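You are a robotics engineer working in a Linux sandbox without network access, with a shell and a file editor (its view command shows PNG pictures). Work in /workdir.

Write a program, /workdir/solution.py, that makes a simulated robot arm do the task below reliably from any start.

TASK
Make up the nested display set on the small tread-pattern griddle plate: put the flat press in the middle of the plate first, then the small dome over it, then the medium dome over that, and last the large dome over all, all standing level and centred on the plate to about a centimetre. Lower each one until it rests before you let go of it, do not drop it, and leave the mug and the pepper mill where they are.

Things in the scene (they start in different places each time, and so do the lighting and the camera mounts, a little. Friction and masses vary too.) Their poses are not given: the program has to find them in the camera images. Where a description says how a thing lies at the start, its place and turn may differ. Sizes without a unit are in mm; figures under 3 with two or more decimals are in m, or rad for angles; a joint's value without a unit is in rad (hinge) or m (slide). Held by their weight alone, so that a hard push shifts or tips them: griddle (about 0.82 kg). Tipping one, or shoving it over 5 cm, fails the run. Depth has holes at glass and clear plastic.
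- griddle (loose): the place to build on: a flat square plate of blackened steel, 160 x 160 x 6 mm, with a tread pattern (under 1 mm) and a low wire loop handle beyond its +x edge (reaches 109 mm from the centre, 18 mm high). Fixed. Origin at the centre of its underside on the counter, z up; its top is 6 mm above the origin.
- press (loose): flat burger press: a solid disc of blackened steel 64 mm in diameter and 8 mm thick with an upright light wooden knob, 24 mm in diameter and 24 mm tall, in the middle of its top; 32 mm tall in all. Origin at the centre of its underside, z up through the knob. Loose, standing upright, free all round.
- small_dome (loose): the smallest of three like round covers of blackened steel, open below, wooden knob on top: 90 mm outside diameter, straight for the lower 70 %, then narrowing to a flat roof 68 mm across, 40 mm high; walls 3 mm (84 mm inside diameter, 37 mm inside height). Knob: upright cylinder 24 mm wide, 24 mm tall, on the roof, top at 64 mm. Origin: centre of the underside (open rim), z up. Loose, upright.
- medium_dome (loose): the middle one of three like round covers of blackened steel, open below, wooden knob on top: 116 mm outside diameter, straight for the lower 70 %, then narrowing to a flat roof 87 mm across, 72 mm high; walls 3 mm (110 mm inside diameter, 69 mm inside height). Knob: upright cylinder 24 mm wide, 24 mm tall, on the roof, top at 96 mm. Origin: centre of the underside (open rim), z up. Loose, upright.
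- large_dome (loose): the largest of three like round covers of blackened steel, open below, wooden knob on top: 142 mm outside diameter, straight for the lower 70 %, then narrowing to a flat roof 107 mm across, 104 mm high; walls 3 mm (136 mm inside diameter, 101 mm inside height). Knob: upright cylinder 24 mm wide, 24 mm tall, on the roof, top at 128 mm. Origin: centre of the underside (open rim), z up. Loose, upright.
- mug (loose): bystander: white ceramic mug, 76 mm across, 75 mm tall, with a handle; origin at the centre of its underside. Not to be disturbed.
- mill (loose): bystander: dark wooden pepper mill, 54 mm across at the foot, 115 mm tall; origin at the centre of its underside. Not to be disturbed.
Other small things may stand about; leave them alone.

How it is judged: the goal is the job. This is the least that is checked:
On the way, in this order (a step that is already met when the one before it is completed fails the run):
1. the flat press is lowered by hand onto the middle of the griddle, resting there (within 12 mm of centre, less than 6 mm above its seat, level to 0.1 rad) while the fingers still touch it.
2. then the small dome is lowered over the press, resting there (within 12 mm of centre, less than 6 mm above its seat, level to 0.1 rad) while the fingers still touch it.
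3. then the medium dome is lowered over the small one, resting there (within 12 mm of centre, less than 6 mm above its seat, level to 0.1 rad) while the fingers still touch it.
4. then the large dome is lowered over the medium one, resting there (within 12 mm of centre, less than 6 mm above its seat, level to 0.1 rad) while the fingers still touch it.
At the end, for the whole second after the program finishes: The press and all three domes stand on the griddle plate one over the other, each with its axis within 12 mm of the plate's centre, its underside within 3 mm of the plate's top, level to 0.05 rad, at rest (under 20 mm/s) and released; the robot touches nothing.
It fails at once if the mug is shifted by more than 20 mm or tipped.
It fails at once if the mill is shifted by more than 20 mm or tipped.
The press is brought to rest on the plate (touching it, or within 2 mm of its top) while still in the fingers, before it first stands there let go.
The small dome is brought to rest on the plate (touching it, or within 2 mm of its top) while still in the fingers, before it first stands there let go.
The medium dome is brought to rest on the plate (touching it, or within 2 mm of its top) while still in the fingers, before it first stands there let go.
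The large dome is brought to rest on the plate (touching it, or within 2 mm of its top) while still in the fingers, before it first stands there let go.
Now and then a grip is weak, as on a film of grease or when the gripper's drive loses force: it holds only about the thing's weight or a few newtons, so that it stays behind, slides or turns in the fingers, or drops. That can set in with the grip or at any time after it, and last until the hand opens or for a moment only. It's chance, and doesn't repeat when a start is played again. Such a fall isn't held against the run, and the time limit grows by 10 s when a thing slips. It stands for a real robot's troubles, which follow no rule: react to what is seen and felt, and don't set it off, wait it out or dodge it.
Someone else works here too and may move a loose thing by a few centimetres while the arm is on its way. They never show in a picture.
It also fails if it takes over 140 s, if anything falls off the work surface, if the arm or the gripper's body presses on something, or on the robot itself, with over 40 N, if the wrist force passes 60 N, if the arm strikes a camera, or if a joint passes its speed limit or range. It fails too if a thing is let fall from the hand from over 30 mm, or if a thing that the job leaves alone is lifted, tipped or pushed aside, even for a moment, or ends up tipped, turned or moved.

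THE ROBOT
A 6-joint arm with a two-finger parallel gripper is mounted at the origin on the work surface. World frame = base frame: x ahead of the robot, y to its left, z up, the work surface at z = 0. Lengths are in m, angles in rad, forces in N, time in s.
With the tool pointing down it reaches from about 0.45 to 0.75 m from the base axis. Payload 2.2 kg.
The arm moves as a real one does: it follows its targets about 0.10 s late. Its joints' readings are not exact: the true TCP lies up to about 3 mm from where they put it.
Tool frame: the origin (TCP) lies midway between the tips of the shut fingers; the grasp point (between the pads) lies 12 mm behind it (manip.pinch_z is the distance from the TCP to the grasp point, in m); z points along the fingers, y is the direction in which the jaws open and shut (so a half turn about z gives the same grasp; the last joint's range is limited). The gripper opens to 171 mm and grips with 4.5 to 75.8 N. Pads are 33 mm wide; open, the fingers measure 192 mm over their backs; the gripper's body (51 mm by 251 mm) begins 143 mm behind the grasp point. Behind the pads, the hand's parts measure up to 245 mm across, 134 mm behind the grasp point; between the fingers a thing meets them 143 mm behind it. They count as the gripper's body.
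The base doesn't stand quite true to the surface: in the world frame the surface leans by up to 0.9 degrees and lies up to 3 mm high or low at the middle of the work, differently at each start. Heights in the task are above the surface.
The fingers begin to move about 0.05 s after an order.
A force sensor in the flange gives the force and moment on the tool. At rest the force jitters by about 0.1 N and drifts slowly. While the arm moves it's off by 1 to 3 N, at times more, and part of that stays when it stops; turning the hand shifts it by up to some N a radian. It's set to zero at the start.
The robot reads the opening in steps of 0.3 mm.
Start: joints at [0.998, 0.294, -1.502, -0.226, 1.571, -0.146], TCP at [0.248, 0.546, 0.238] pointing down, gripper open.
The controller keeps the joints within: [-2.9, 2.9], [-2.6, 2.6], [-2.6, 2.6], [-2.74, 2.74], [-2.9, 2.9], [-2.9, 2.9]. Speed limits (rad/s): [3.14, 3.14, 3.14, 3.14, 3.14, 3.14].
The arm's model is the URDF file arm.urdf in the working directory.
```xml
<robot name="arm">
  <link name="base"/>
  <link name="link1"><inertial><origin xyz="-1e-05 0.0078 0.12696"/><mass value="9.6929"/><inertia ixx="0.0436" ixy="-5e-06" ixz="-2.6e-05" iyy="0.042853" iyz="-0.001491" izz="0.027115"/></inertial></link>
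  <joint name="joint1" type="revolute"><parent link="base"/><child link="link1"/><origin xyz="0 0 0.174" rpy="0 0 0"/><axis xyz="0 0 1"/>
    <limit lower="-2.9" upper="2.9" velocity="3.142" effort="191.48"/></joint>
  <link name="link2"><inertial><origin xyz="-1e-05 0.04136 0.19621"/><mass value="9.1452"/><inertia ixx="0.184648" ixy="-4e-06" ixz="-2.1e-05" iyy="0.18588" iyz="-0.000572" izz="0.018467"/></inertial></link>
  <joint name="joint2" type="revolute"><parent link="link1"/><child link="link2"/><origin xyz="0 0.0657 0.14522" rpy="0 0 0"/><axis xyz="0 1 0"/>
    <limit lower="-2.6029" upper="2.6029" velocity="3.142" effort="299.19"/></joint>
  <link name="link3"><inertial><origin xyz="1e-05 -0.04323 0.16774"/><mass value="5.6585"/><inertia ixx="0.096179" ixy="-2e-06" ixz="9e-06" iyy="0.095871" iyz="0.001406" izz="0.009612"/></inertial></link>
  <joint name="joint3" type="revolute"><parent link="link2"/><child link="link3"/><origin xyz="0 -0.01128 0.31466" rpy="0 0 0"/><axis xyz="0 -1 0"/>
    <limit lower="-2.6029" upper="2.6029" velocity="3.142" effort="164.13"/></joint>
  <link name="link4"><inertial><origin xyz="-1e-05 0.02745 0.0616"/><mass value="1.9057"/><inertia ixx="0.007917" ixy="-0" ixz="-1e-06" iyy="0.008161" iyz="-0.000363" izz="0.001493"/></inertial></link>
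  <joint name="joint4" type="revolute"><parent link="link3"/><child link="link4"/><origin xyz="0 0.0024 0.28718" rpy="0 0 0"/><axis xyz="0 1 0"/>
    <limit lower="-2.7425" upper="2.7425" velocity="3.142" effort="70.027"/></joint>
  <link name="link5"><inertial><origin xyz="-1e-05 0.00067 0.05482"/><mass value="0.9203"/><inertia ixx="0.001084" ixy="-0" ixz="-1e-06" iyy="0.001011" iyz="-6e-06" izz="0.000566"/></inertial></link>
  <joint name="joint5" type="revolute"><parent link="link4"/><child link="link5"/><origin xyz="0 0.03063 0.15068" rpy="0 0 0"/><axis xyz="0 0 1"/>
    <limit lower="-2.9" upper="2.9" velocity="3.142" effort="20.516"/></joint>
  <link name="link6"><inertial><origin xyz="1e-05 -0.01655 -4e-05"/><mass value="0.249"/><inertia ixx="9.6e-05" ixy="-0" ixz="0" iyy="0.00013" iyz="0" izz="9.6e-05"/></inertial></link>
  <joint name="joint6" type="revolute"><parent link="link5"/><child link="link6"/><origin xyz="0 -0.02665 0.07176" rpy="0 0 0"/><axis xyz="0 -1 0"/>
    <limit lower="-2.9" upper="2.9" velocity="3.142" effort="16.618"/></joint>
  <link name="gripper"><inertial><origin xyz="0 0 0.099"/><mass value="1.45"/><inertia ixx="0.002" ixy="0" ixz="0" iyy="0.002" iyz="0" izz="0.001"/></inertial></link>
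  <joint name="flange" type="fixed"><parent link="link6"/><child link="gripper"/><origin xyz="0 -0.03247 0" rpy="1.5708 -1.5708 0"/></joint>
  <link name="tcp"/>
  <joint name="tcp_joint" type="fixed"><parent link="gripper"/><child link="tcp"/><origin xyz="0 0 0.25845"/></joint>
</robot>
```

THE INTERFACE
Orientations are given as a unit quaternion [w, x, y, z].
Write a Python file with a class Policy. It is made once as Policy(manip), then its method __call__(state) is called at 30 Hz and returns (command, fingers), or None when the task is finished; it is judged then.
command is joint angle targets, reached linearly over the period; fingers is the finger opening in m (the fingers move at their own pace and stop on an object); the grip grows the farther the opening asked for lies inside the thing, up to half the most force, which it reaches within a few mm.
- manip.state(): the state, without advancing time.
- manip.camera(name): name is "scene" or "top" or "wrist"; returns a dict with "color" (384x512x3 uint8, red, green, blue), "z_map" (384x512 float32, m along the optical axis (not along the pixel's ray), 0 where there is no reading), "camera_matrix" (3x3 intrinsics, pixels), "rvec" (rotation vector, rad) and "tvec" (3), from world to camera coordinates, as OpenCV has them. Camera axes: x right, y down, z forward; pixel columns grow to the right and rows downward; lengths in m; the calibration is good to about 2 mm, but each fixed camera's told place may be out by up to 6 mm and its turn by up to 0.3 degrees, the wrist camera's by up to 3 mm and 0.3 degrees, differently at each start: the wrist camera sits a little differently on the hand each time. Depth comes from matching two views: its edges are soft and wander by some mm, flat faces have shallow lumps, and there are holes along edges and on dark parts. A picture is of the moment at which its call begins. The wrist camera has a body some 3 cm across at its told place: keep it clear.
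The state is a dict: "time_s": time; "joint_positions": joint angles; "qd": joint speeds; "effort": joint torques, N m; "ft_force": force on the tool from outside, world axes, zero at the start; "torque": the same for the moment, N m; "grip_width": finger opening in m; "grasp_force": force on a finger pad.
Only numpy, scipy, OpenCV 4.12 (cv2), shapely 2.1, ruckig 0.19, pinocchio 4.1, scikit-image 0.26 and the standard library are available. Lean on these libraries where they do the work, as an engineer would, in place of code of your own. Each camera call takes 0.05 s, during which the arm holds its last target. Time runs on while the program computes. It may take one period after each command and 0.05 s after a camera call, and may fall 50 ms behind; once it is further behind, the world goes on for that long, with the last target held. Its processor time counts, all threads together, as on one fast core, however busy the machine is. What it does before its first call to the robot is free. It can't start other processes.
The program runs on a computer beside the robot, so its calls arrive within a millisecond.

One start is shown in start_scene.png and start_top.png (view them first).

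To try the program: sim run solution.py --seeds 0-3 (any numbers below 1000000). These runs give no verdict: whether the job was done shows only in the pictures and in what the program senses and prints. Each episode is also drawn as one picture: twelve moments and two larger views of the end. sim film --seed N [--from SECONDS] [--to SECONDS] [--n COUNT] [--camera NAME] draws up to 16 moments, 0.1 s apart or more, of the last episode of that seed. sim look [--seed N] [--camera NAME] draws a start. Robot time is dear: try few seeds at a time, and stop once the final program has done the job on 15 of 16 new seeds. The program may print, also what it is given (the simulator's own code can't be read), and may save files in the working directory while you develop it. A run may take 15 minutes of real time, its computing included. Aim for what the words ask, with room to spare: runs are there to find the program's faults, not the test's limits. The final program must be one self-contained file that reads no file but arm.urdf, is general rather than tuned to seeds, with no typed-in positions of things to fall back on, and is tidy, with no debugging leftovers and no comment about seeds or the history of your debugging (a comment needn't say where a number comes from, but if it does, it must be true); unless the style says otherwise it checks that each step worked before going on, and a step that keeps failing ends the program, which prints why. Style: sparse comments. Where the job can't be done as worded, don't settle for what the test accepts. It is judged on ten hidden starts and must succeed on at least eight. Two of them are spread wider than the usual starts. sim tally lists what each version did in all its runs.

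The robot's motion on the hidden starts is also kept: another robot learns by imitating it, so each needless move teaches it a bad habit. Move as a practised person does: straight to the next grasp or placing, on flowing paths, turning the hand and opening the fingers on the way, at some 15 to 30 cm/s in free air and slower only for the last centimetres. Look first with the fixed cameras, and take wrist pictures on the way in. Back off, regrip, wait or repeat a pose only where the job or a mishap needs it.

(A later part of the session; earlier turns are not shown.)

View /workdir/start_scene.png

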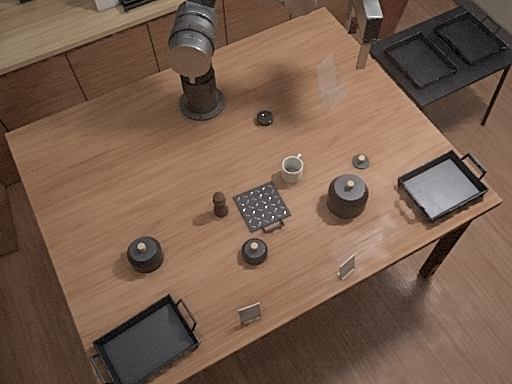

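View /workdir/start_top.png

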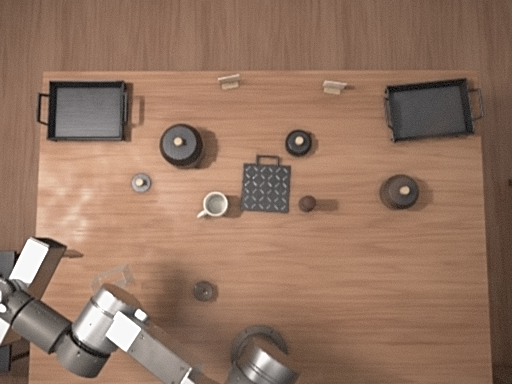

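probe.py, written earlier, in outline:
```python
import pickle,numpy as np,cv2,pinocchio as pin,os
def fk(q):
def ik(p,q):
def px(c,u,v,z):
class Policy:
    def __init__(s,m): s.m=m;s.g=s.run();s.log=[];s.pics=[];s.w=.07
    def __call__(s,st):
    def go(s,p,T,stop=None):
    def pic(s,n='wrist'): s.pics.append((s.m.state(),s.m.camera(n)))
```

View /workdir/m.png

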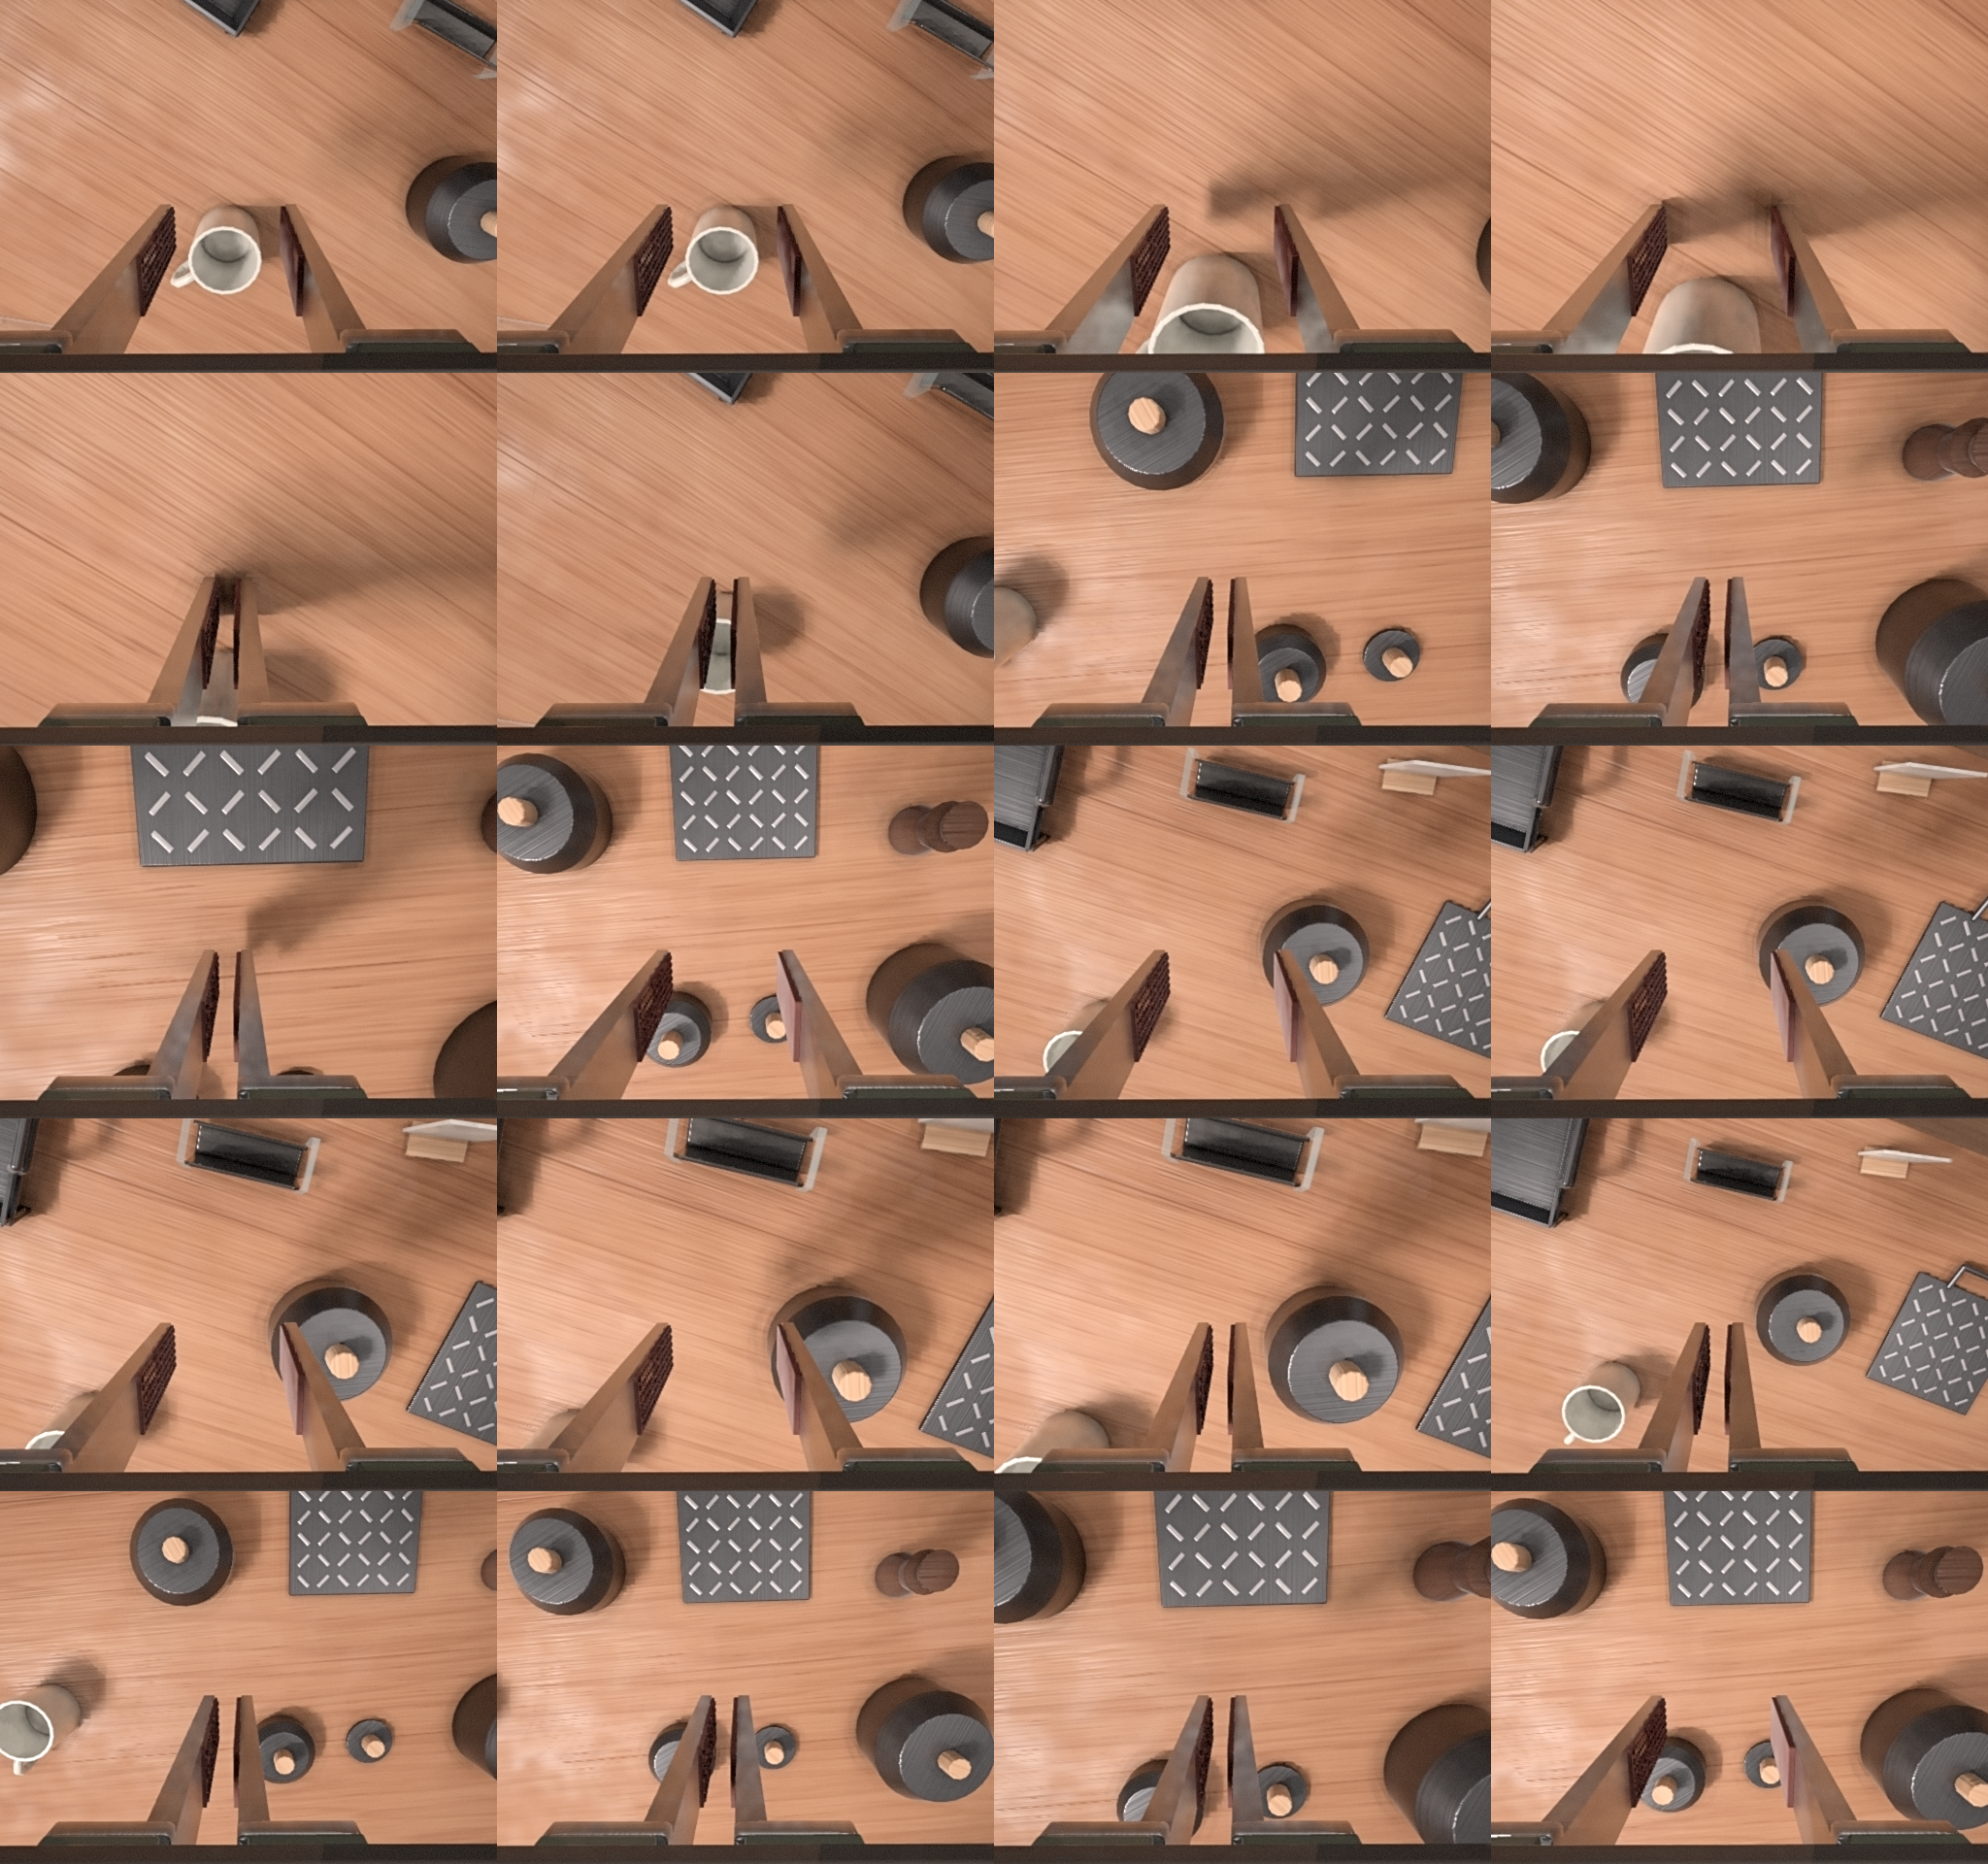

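```bash
cd /workdir; cat > an3.py <<'E'
import pickle,numpy as np,cv2
from probe import fk
exec(open('an.py').read().split('rows=[]')[0])
log,pics=pickle.load(open('probe.pkl','rb'))
out=[]
for i,(u,v) in ((6,(400,290)),(6,(300,310)),(14,(360,260)),(17,(230,80)),(4,(230,250))):
    st,c=pics[i];P,R,o=cloud(c);s=np.s_[max(v-80,0):max(v-80,0)+160,u-80:u+80]
    z=P[...,2][s];lo=np.percentile(z[c['z_map'][s]>0],3)
    h=cv2.applyColorMap(((z-lo+.002)/.03*255%256).astype('u1'),cv2.COLORMAP_TURBO);h[c['z_map'][s]==0]=0
    g=c['color'][s].astype('f4');w=(g[...,0]-g[...,2])
    out.append(cv2.resize(np.vstack([c['color'][s][...,::-1],h,cv2.cvtColor(np.clip(w*2+30,0,255).astype('u1'),8)]),None,fx=2.4,fy=2.4,interpolation=0))
cv2.imwrite('m.png',np.hstack(out))
st,c=pics[6];P,R,o=cloud(c);print((P[300,370:450,2]*1e3).round(1))
st,c=pics[14];P,R,o=cloud(c);print((P[265,275:440,2]*1e3).round(1))
for i in (0,6,14,17):
    st,c=pics[i];P,R,o=cloud(c);T=fk(st['joint_positions']);print(T.rotation.T@(o-T.translation))
    p=P[::4,::4].reshape(-1,3);p=p[abs(p[:,2])<.015]
    for k in range(4):
        A=np.c_[p[:,:2]-[.6,0],np.ones(len(p))];x=np.linalg.lstsq(A,p[:,2])[0];r=p[:,2]-A@x;p=p[abs(r)<2.5*r.std()]
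    print(x,r.std())
E
python an3.py
```

View /workdir/m.png

```text
Traceback (most recent call last):
  File "/workdir/an3.py", line 12, in <module>
    cv2.imwrite('m.png',np.hstack(out))
                        ~~~~~~~~~^^^^^
ValueError: all the input array dimensions except for the concatenation axis must match exactly, but along dimension 0, the array at index 0 has size 1152 and the array at index 1 has size 1109
```

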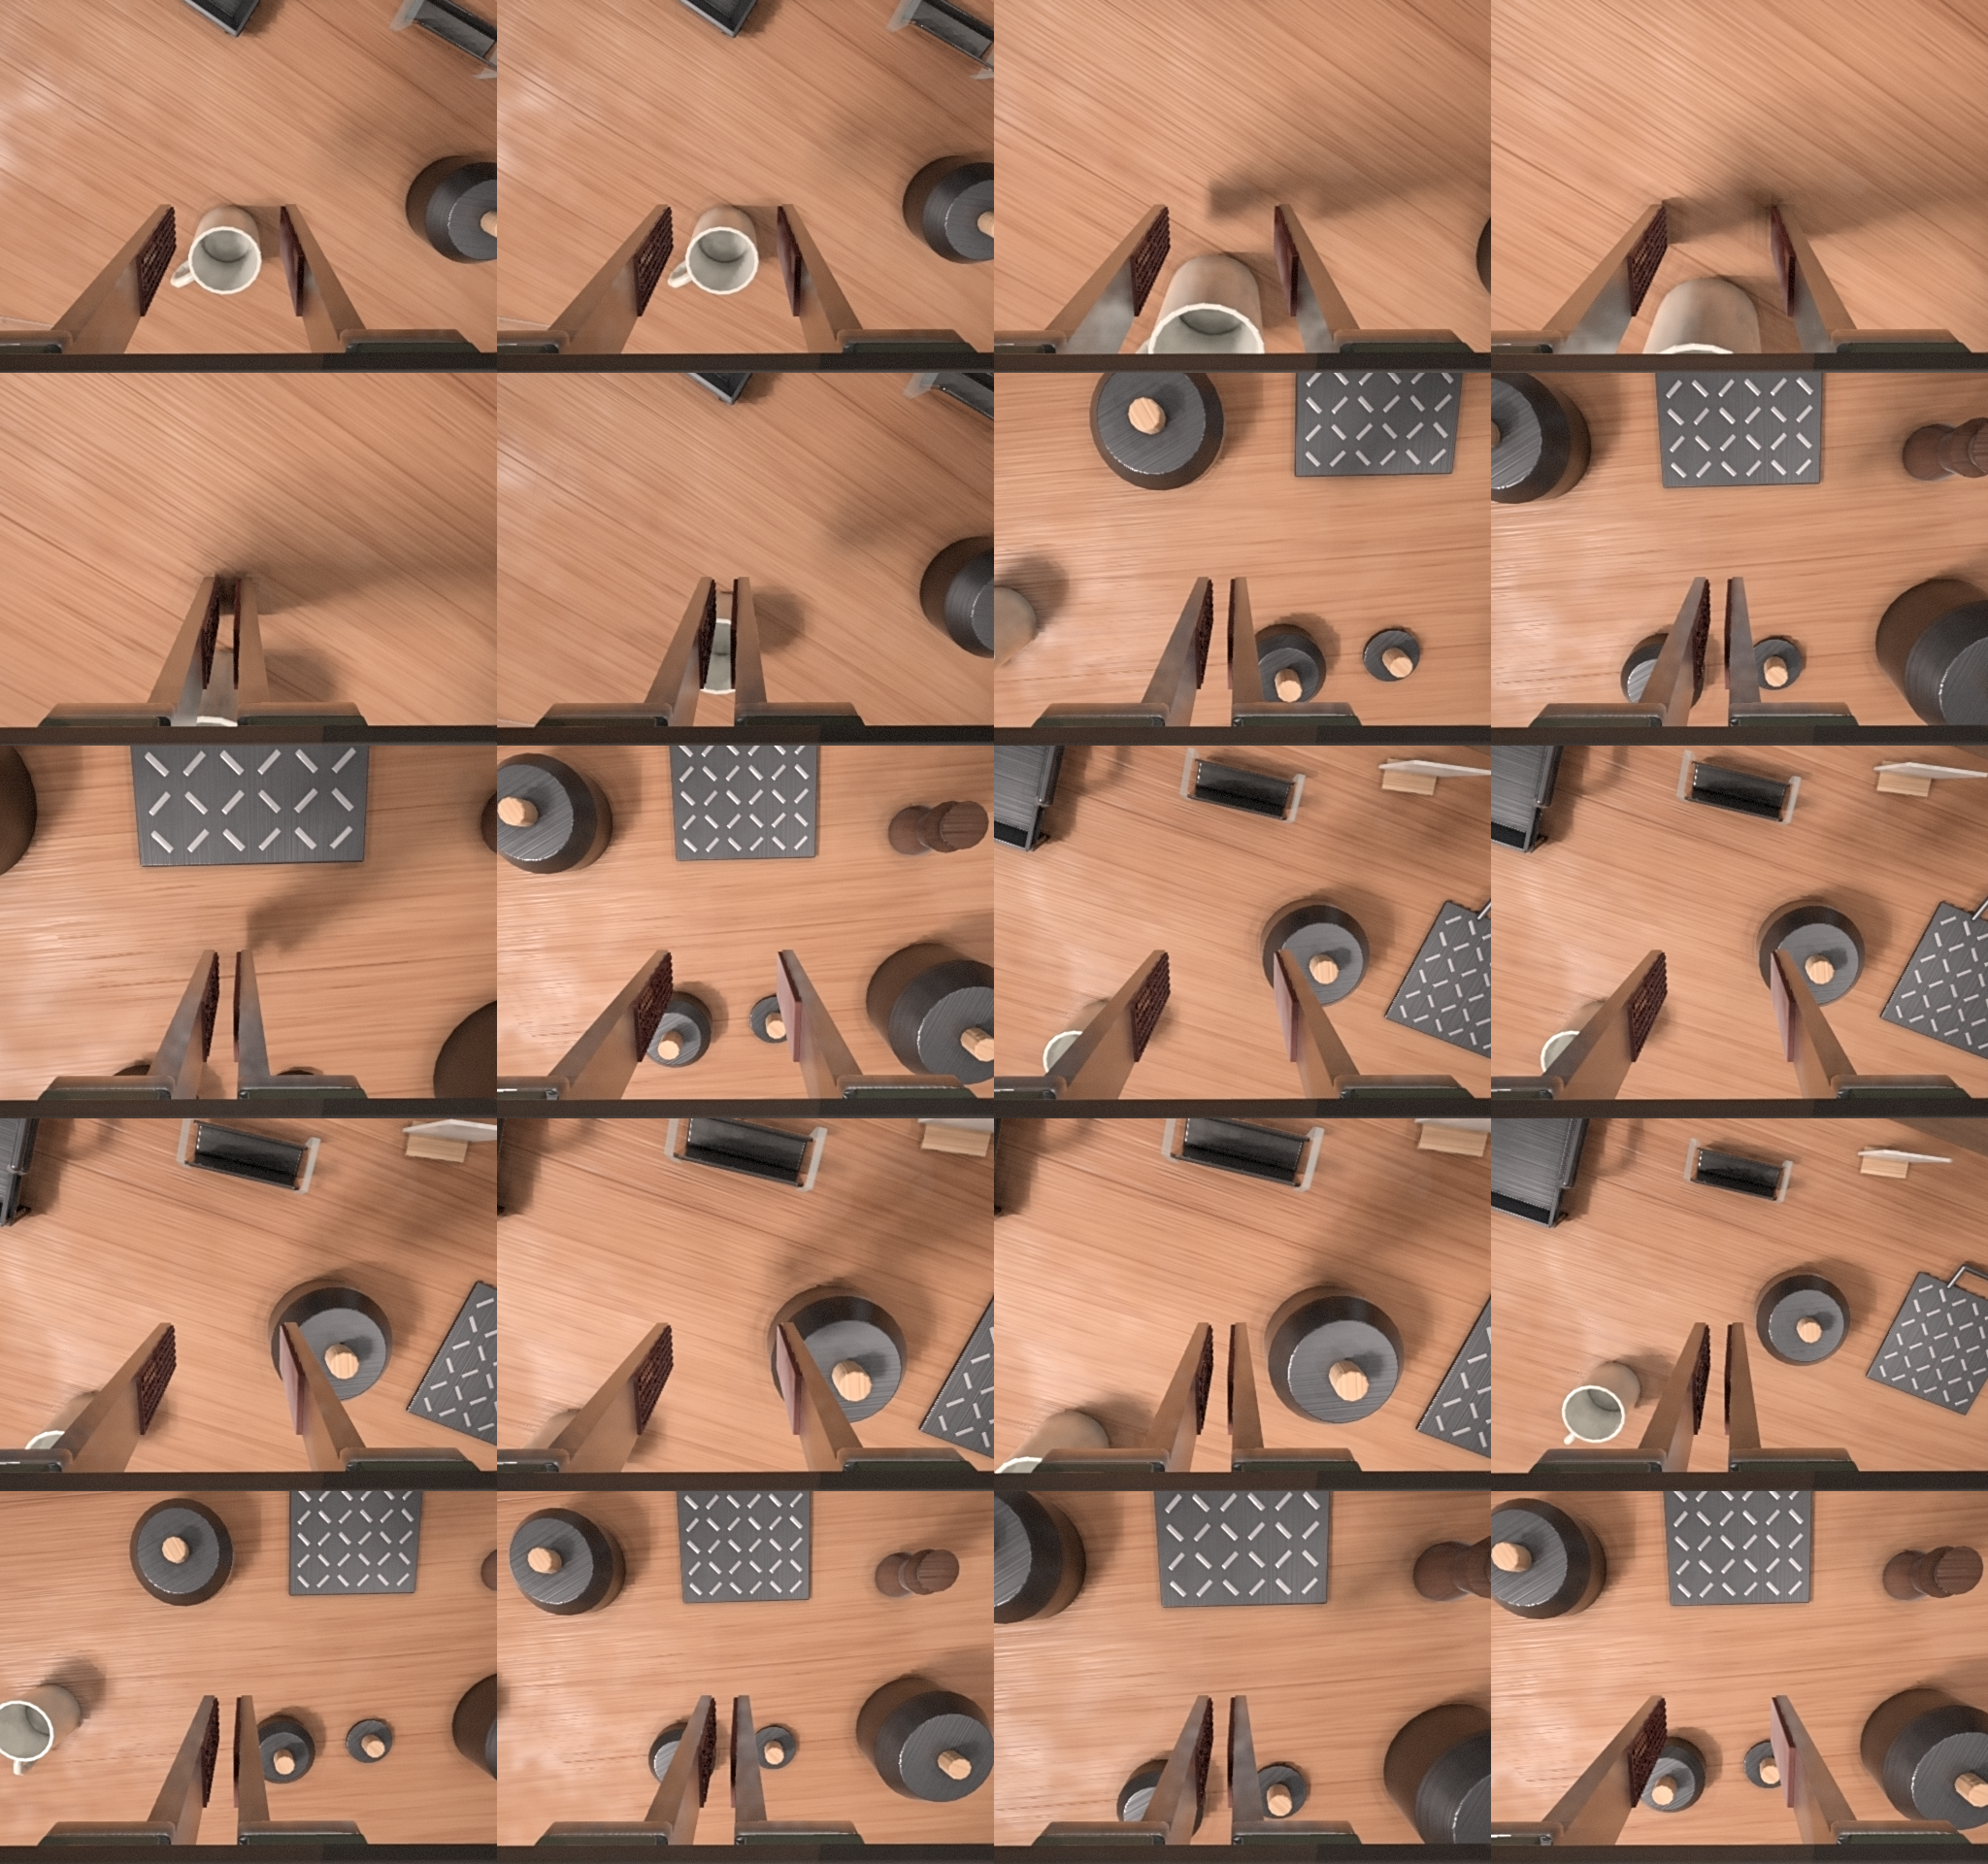

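```bash
cd /workdir; sed -i 's/(300,310)/(300,300)/' an3.py; python an3.py
```

View /workdir/m.png

```text
[  2.6   2.6   3.3   2.4   1.6   1.7   1.2   3.8   2.2   3.3   2.8   3.1   5.9   9.4  10.3   9.9  11.   10.6   9.   10.6   9.    9.9   9.9  10.9
 391.2  11.6  10.   13.1   9.8   9.3   9.5  12.4  13.5  19.5  23.   24.8  29.8  30.2  33.3  33.5  33.8  33.8  34.7 391.2  34.5  35.   34.   34.4
  34.6  33.5  34.3  32.8  34.8  34.2  34.6  34.9  33.   33.7  34.   34.1  29.9  19.4  13.3  11.   11.    9.5   6.5   4.9   2.2   2.    1.7   1.3
   2.5   1.1   2.9   3.2   2.7   2.5   1.8   2.4]
[  4.    5.2   5.5   4.    4.    4.9   6.3  11.4  32.1  50.2  57.9  57.6  59.2  59.8  61.8  63.7  64.5  65.6  67.7  68.   69.6  70.4  71.5  72.5
  73.8  74.8  75.4  76.4  76.3  76.9  76.9  77.1  77.4  75.9  76.8  76.2  76.   76.3  76.4  76.6  77.4  76.6  76.8  77.1  76.1  75.5  75.5  75.9
  76.1  75.8  76.4  76.4  75.9  75.6  76.9  76.5  75.7  75.8  76.3  76.1  76.7  76.3  76.5  76.6  75.9  75.9  76.   76.4  75.5  76.5  78.4  78.4
  81.6  84.   87.1  89.8  91.6  94.3  94.8  96.2  97.   97.9  99.   97.7 100.8  99.8 100.1  99.4 100.1 100.7 100.9  99.4 100.6 100.7 100.4 100.3
  99.6 100.1  99.9 100.3 100.3  99.3  99.4  99.1  99.6  96.3  92.4  84.   77.3  75.1  75.   75.8  75.8  75.1  75.   77.   75.6  75.4  75.3  76.1
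  76.5  74.2  76.4  75.4  76.5  77.4  75.9  75.8  76.4  75.4  76.1  75.5  76.1  76.4  76.2  76.1  75.6  73.8  74.8  74.6  74.7  70.   60.1 348.
  12.5   4.    2.4   4.9   2.    3.4   3.8   2.6   2.9   3.8   4.    3.    4.2   3.4   3.1   3.2   2.6   3.8   3.3   2.9   2.5]
[ 0.0806  0.0123 -0.2379]
[-0.0042  0.0068  0.0033] 0.0007954015412973815
[ 0.0806  0.0123 -0.2379]
[0.0014 0.0064 0.0033] 0.0015066683945259064
[ 0.0806  0.0123 -0.2379]
[-0.0046  0.0076  0.0035] 0.0007340884011523228
[ 0.0806  0.0123 -0.2379]
[-0.0041  0.0094  0.0025] 0.0009755624430695021
```

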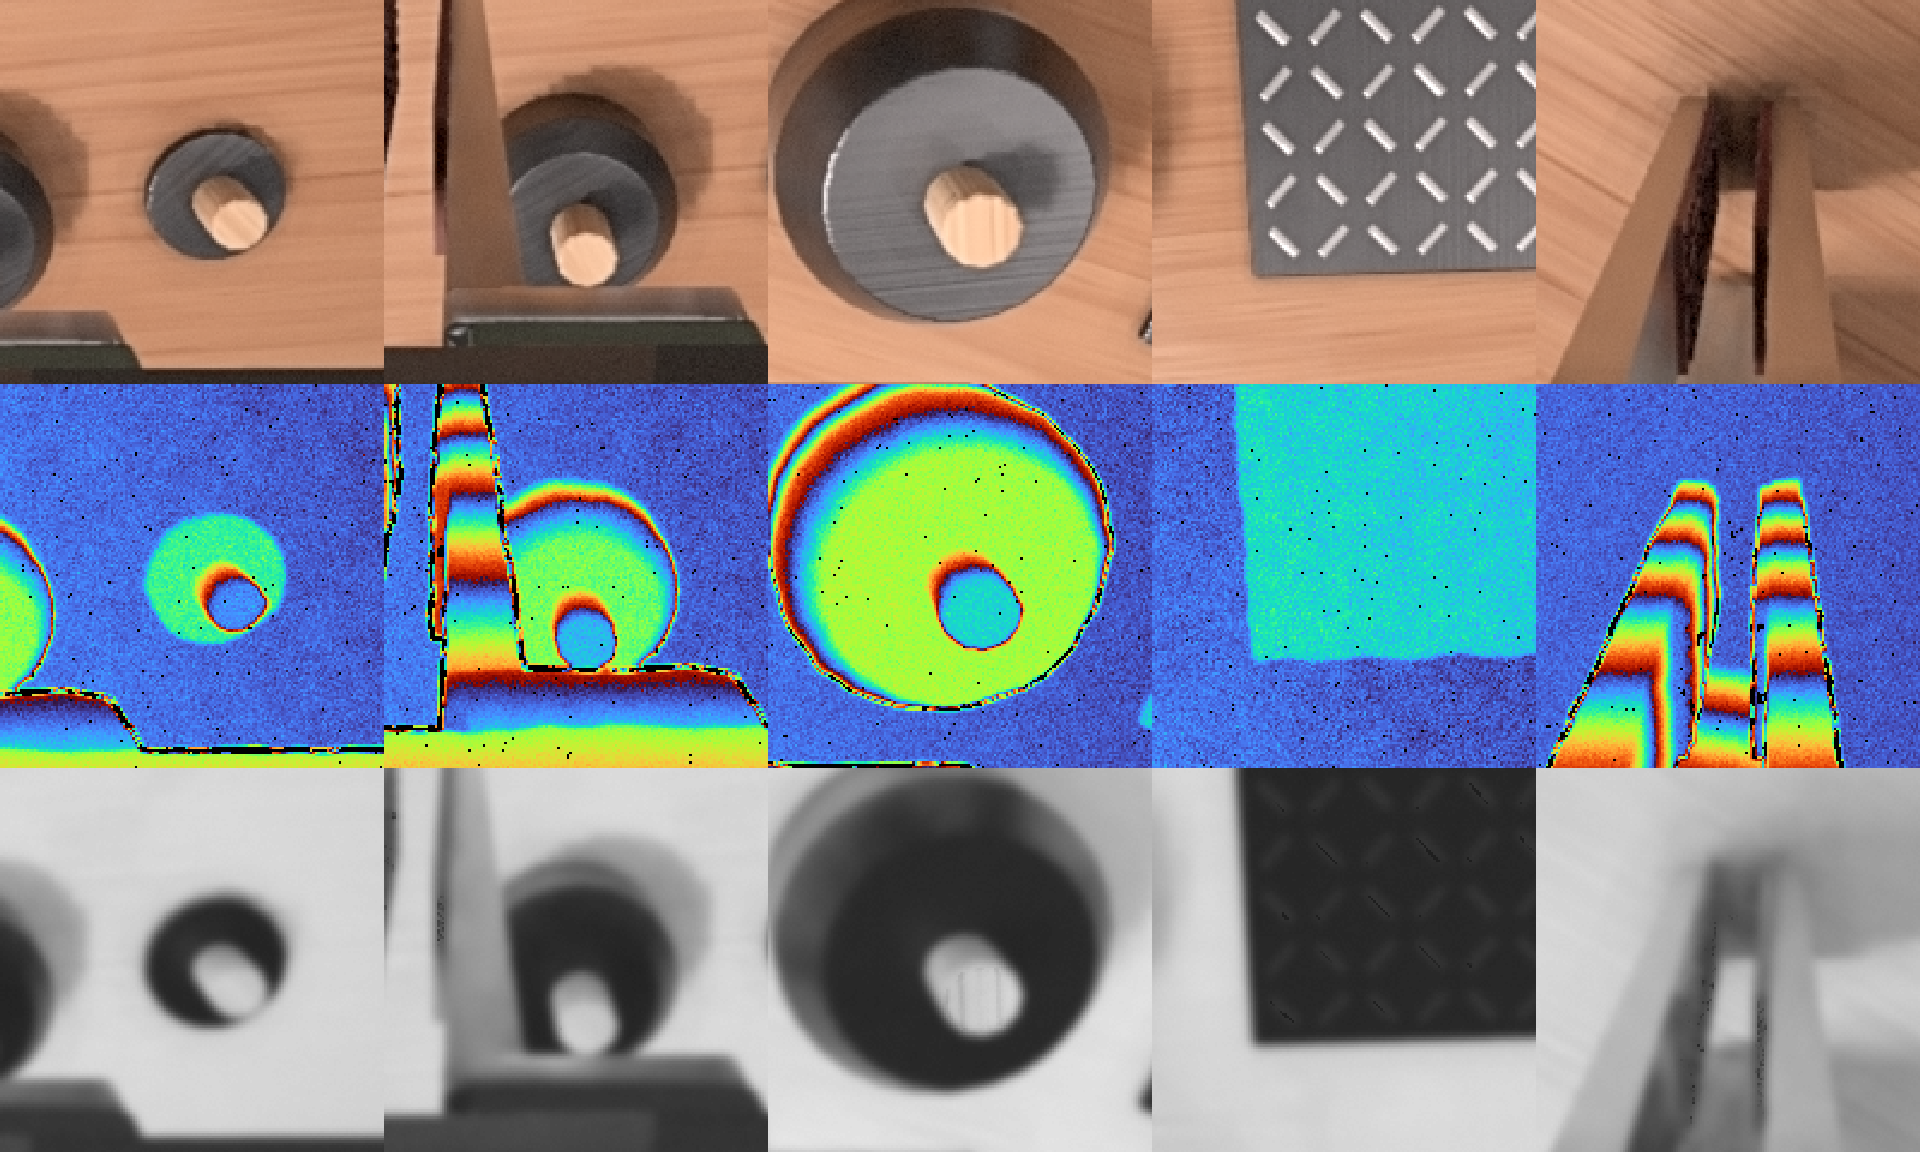

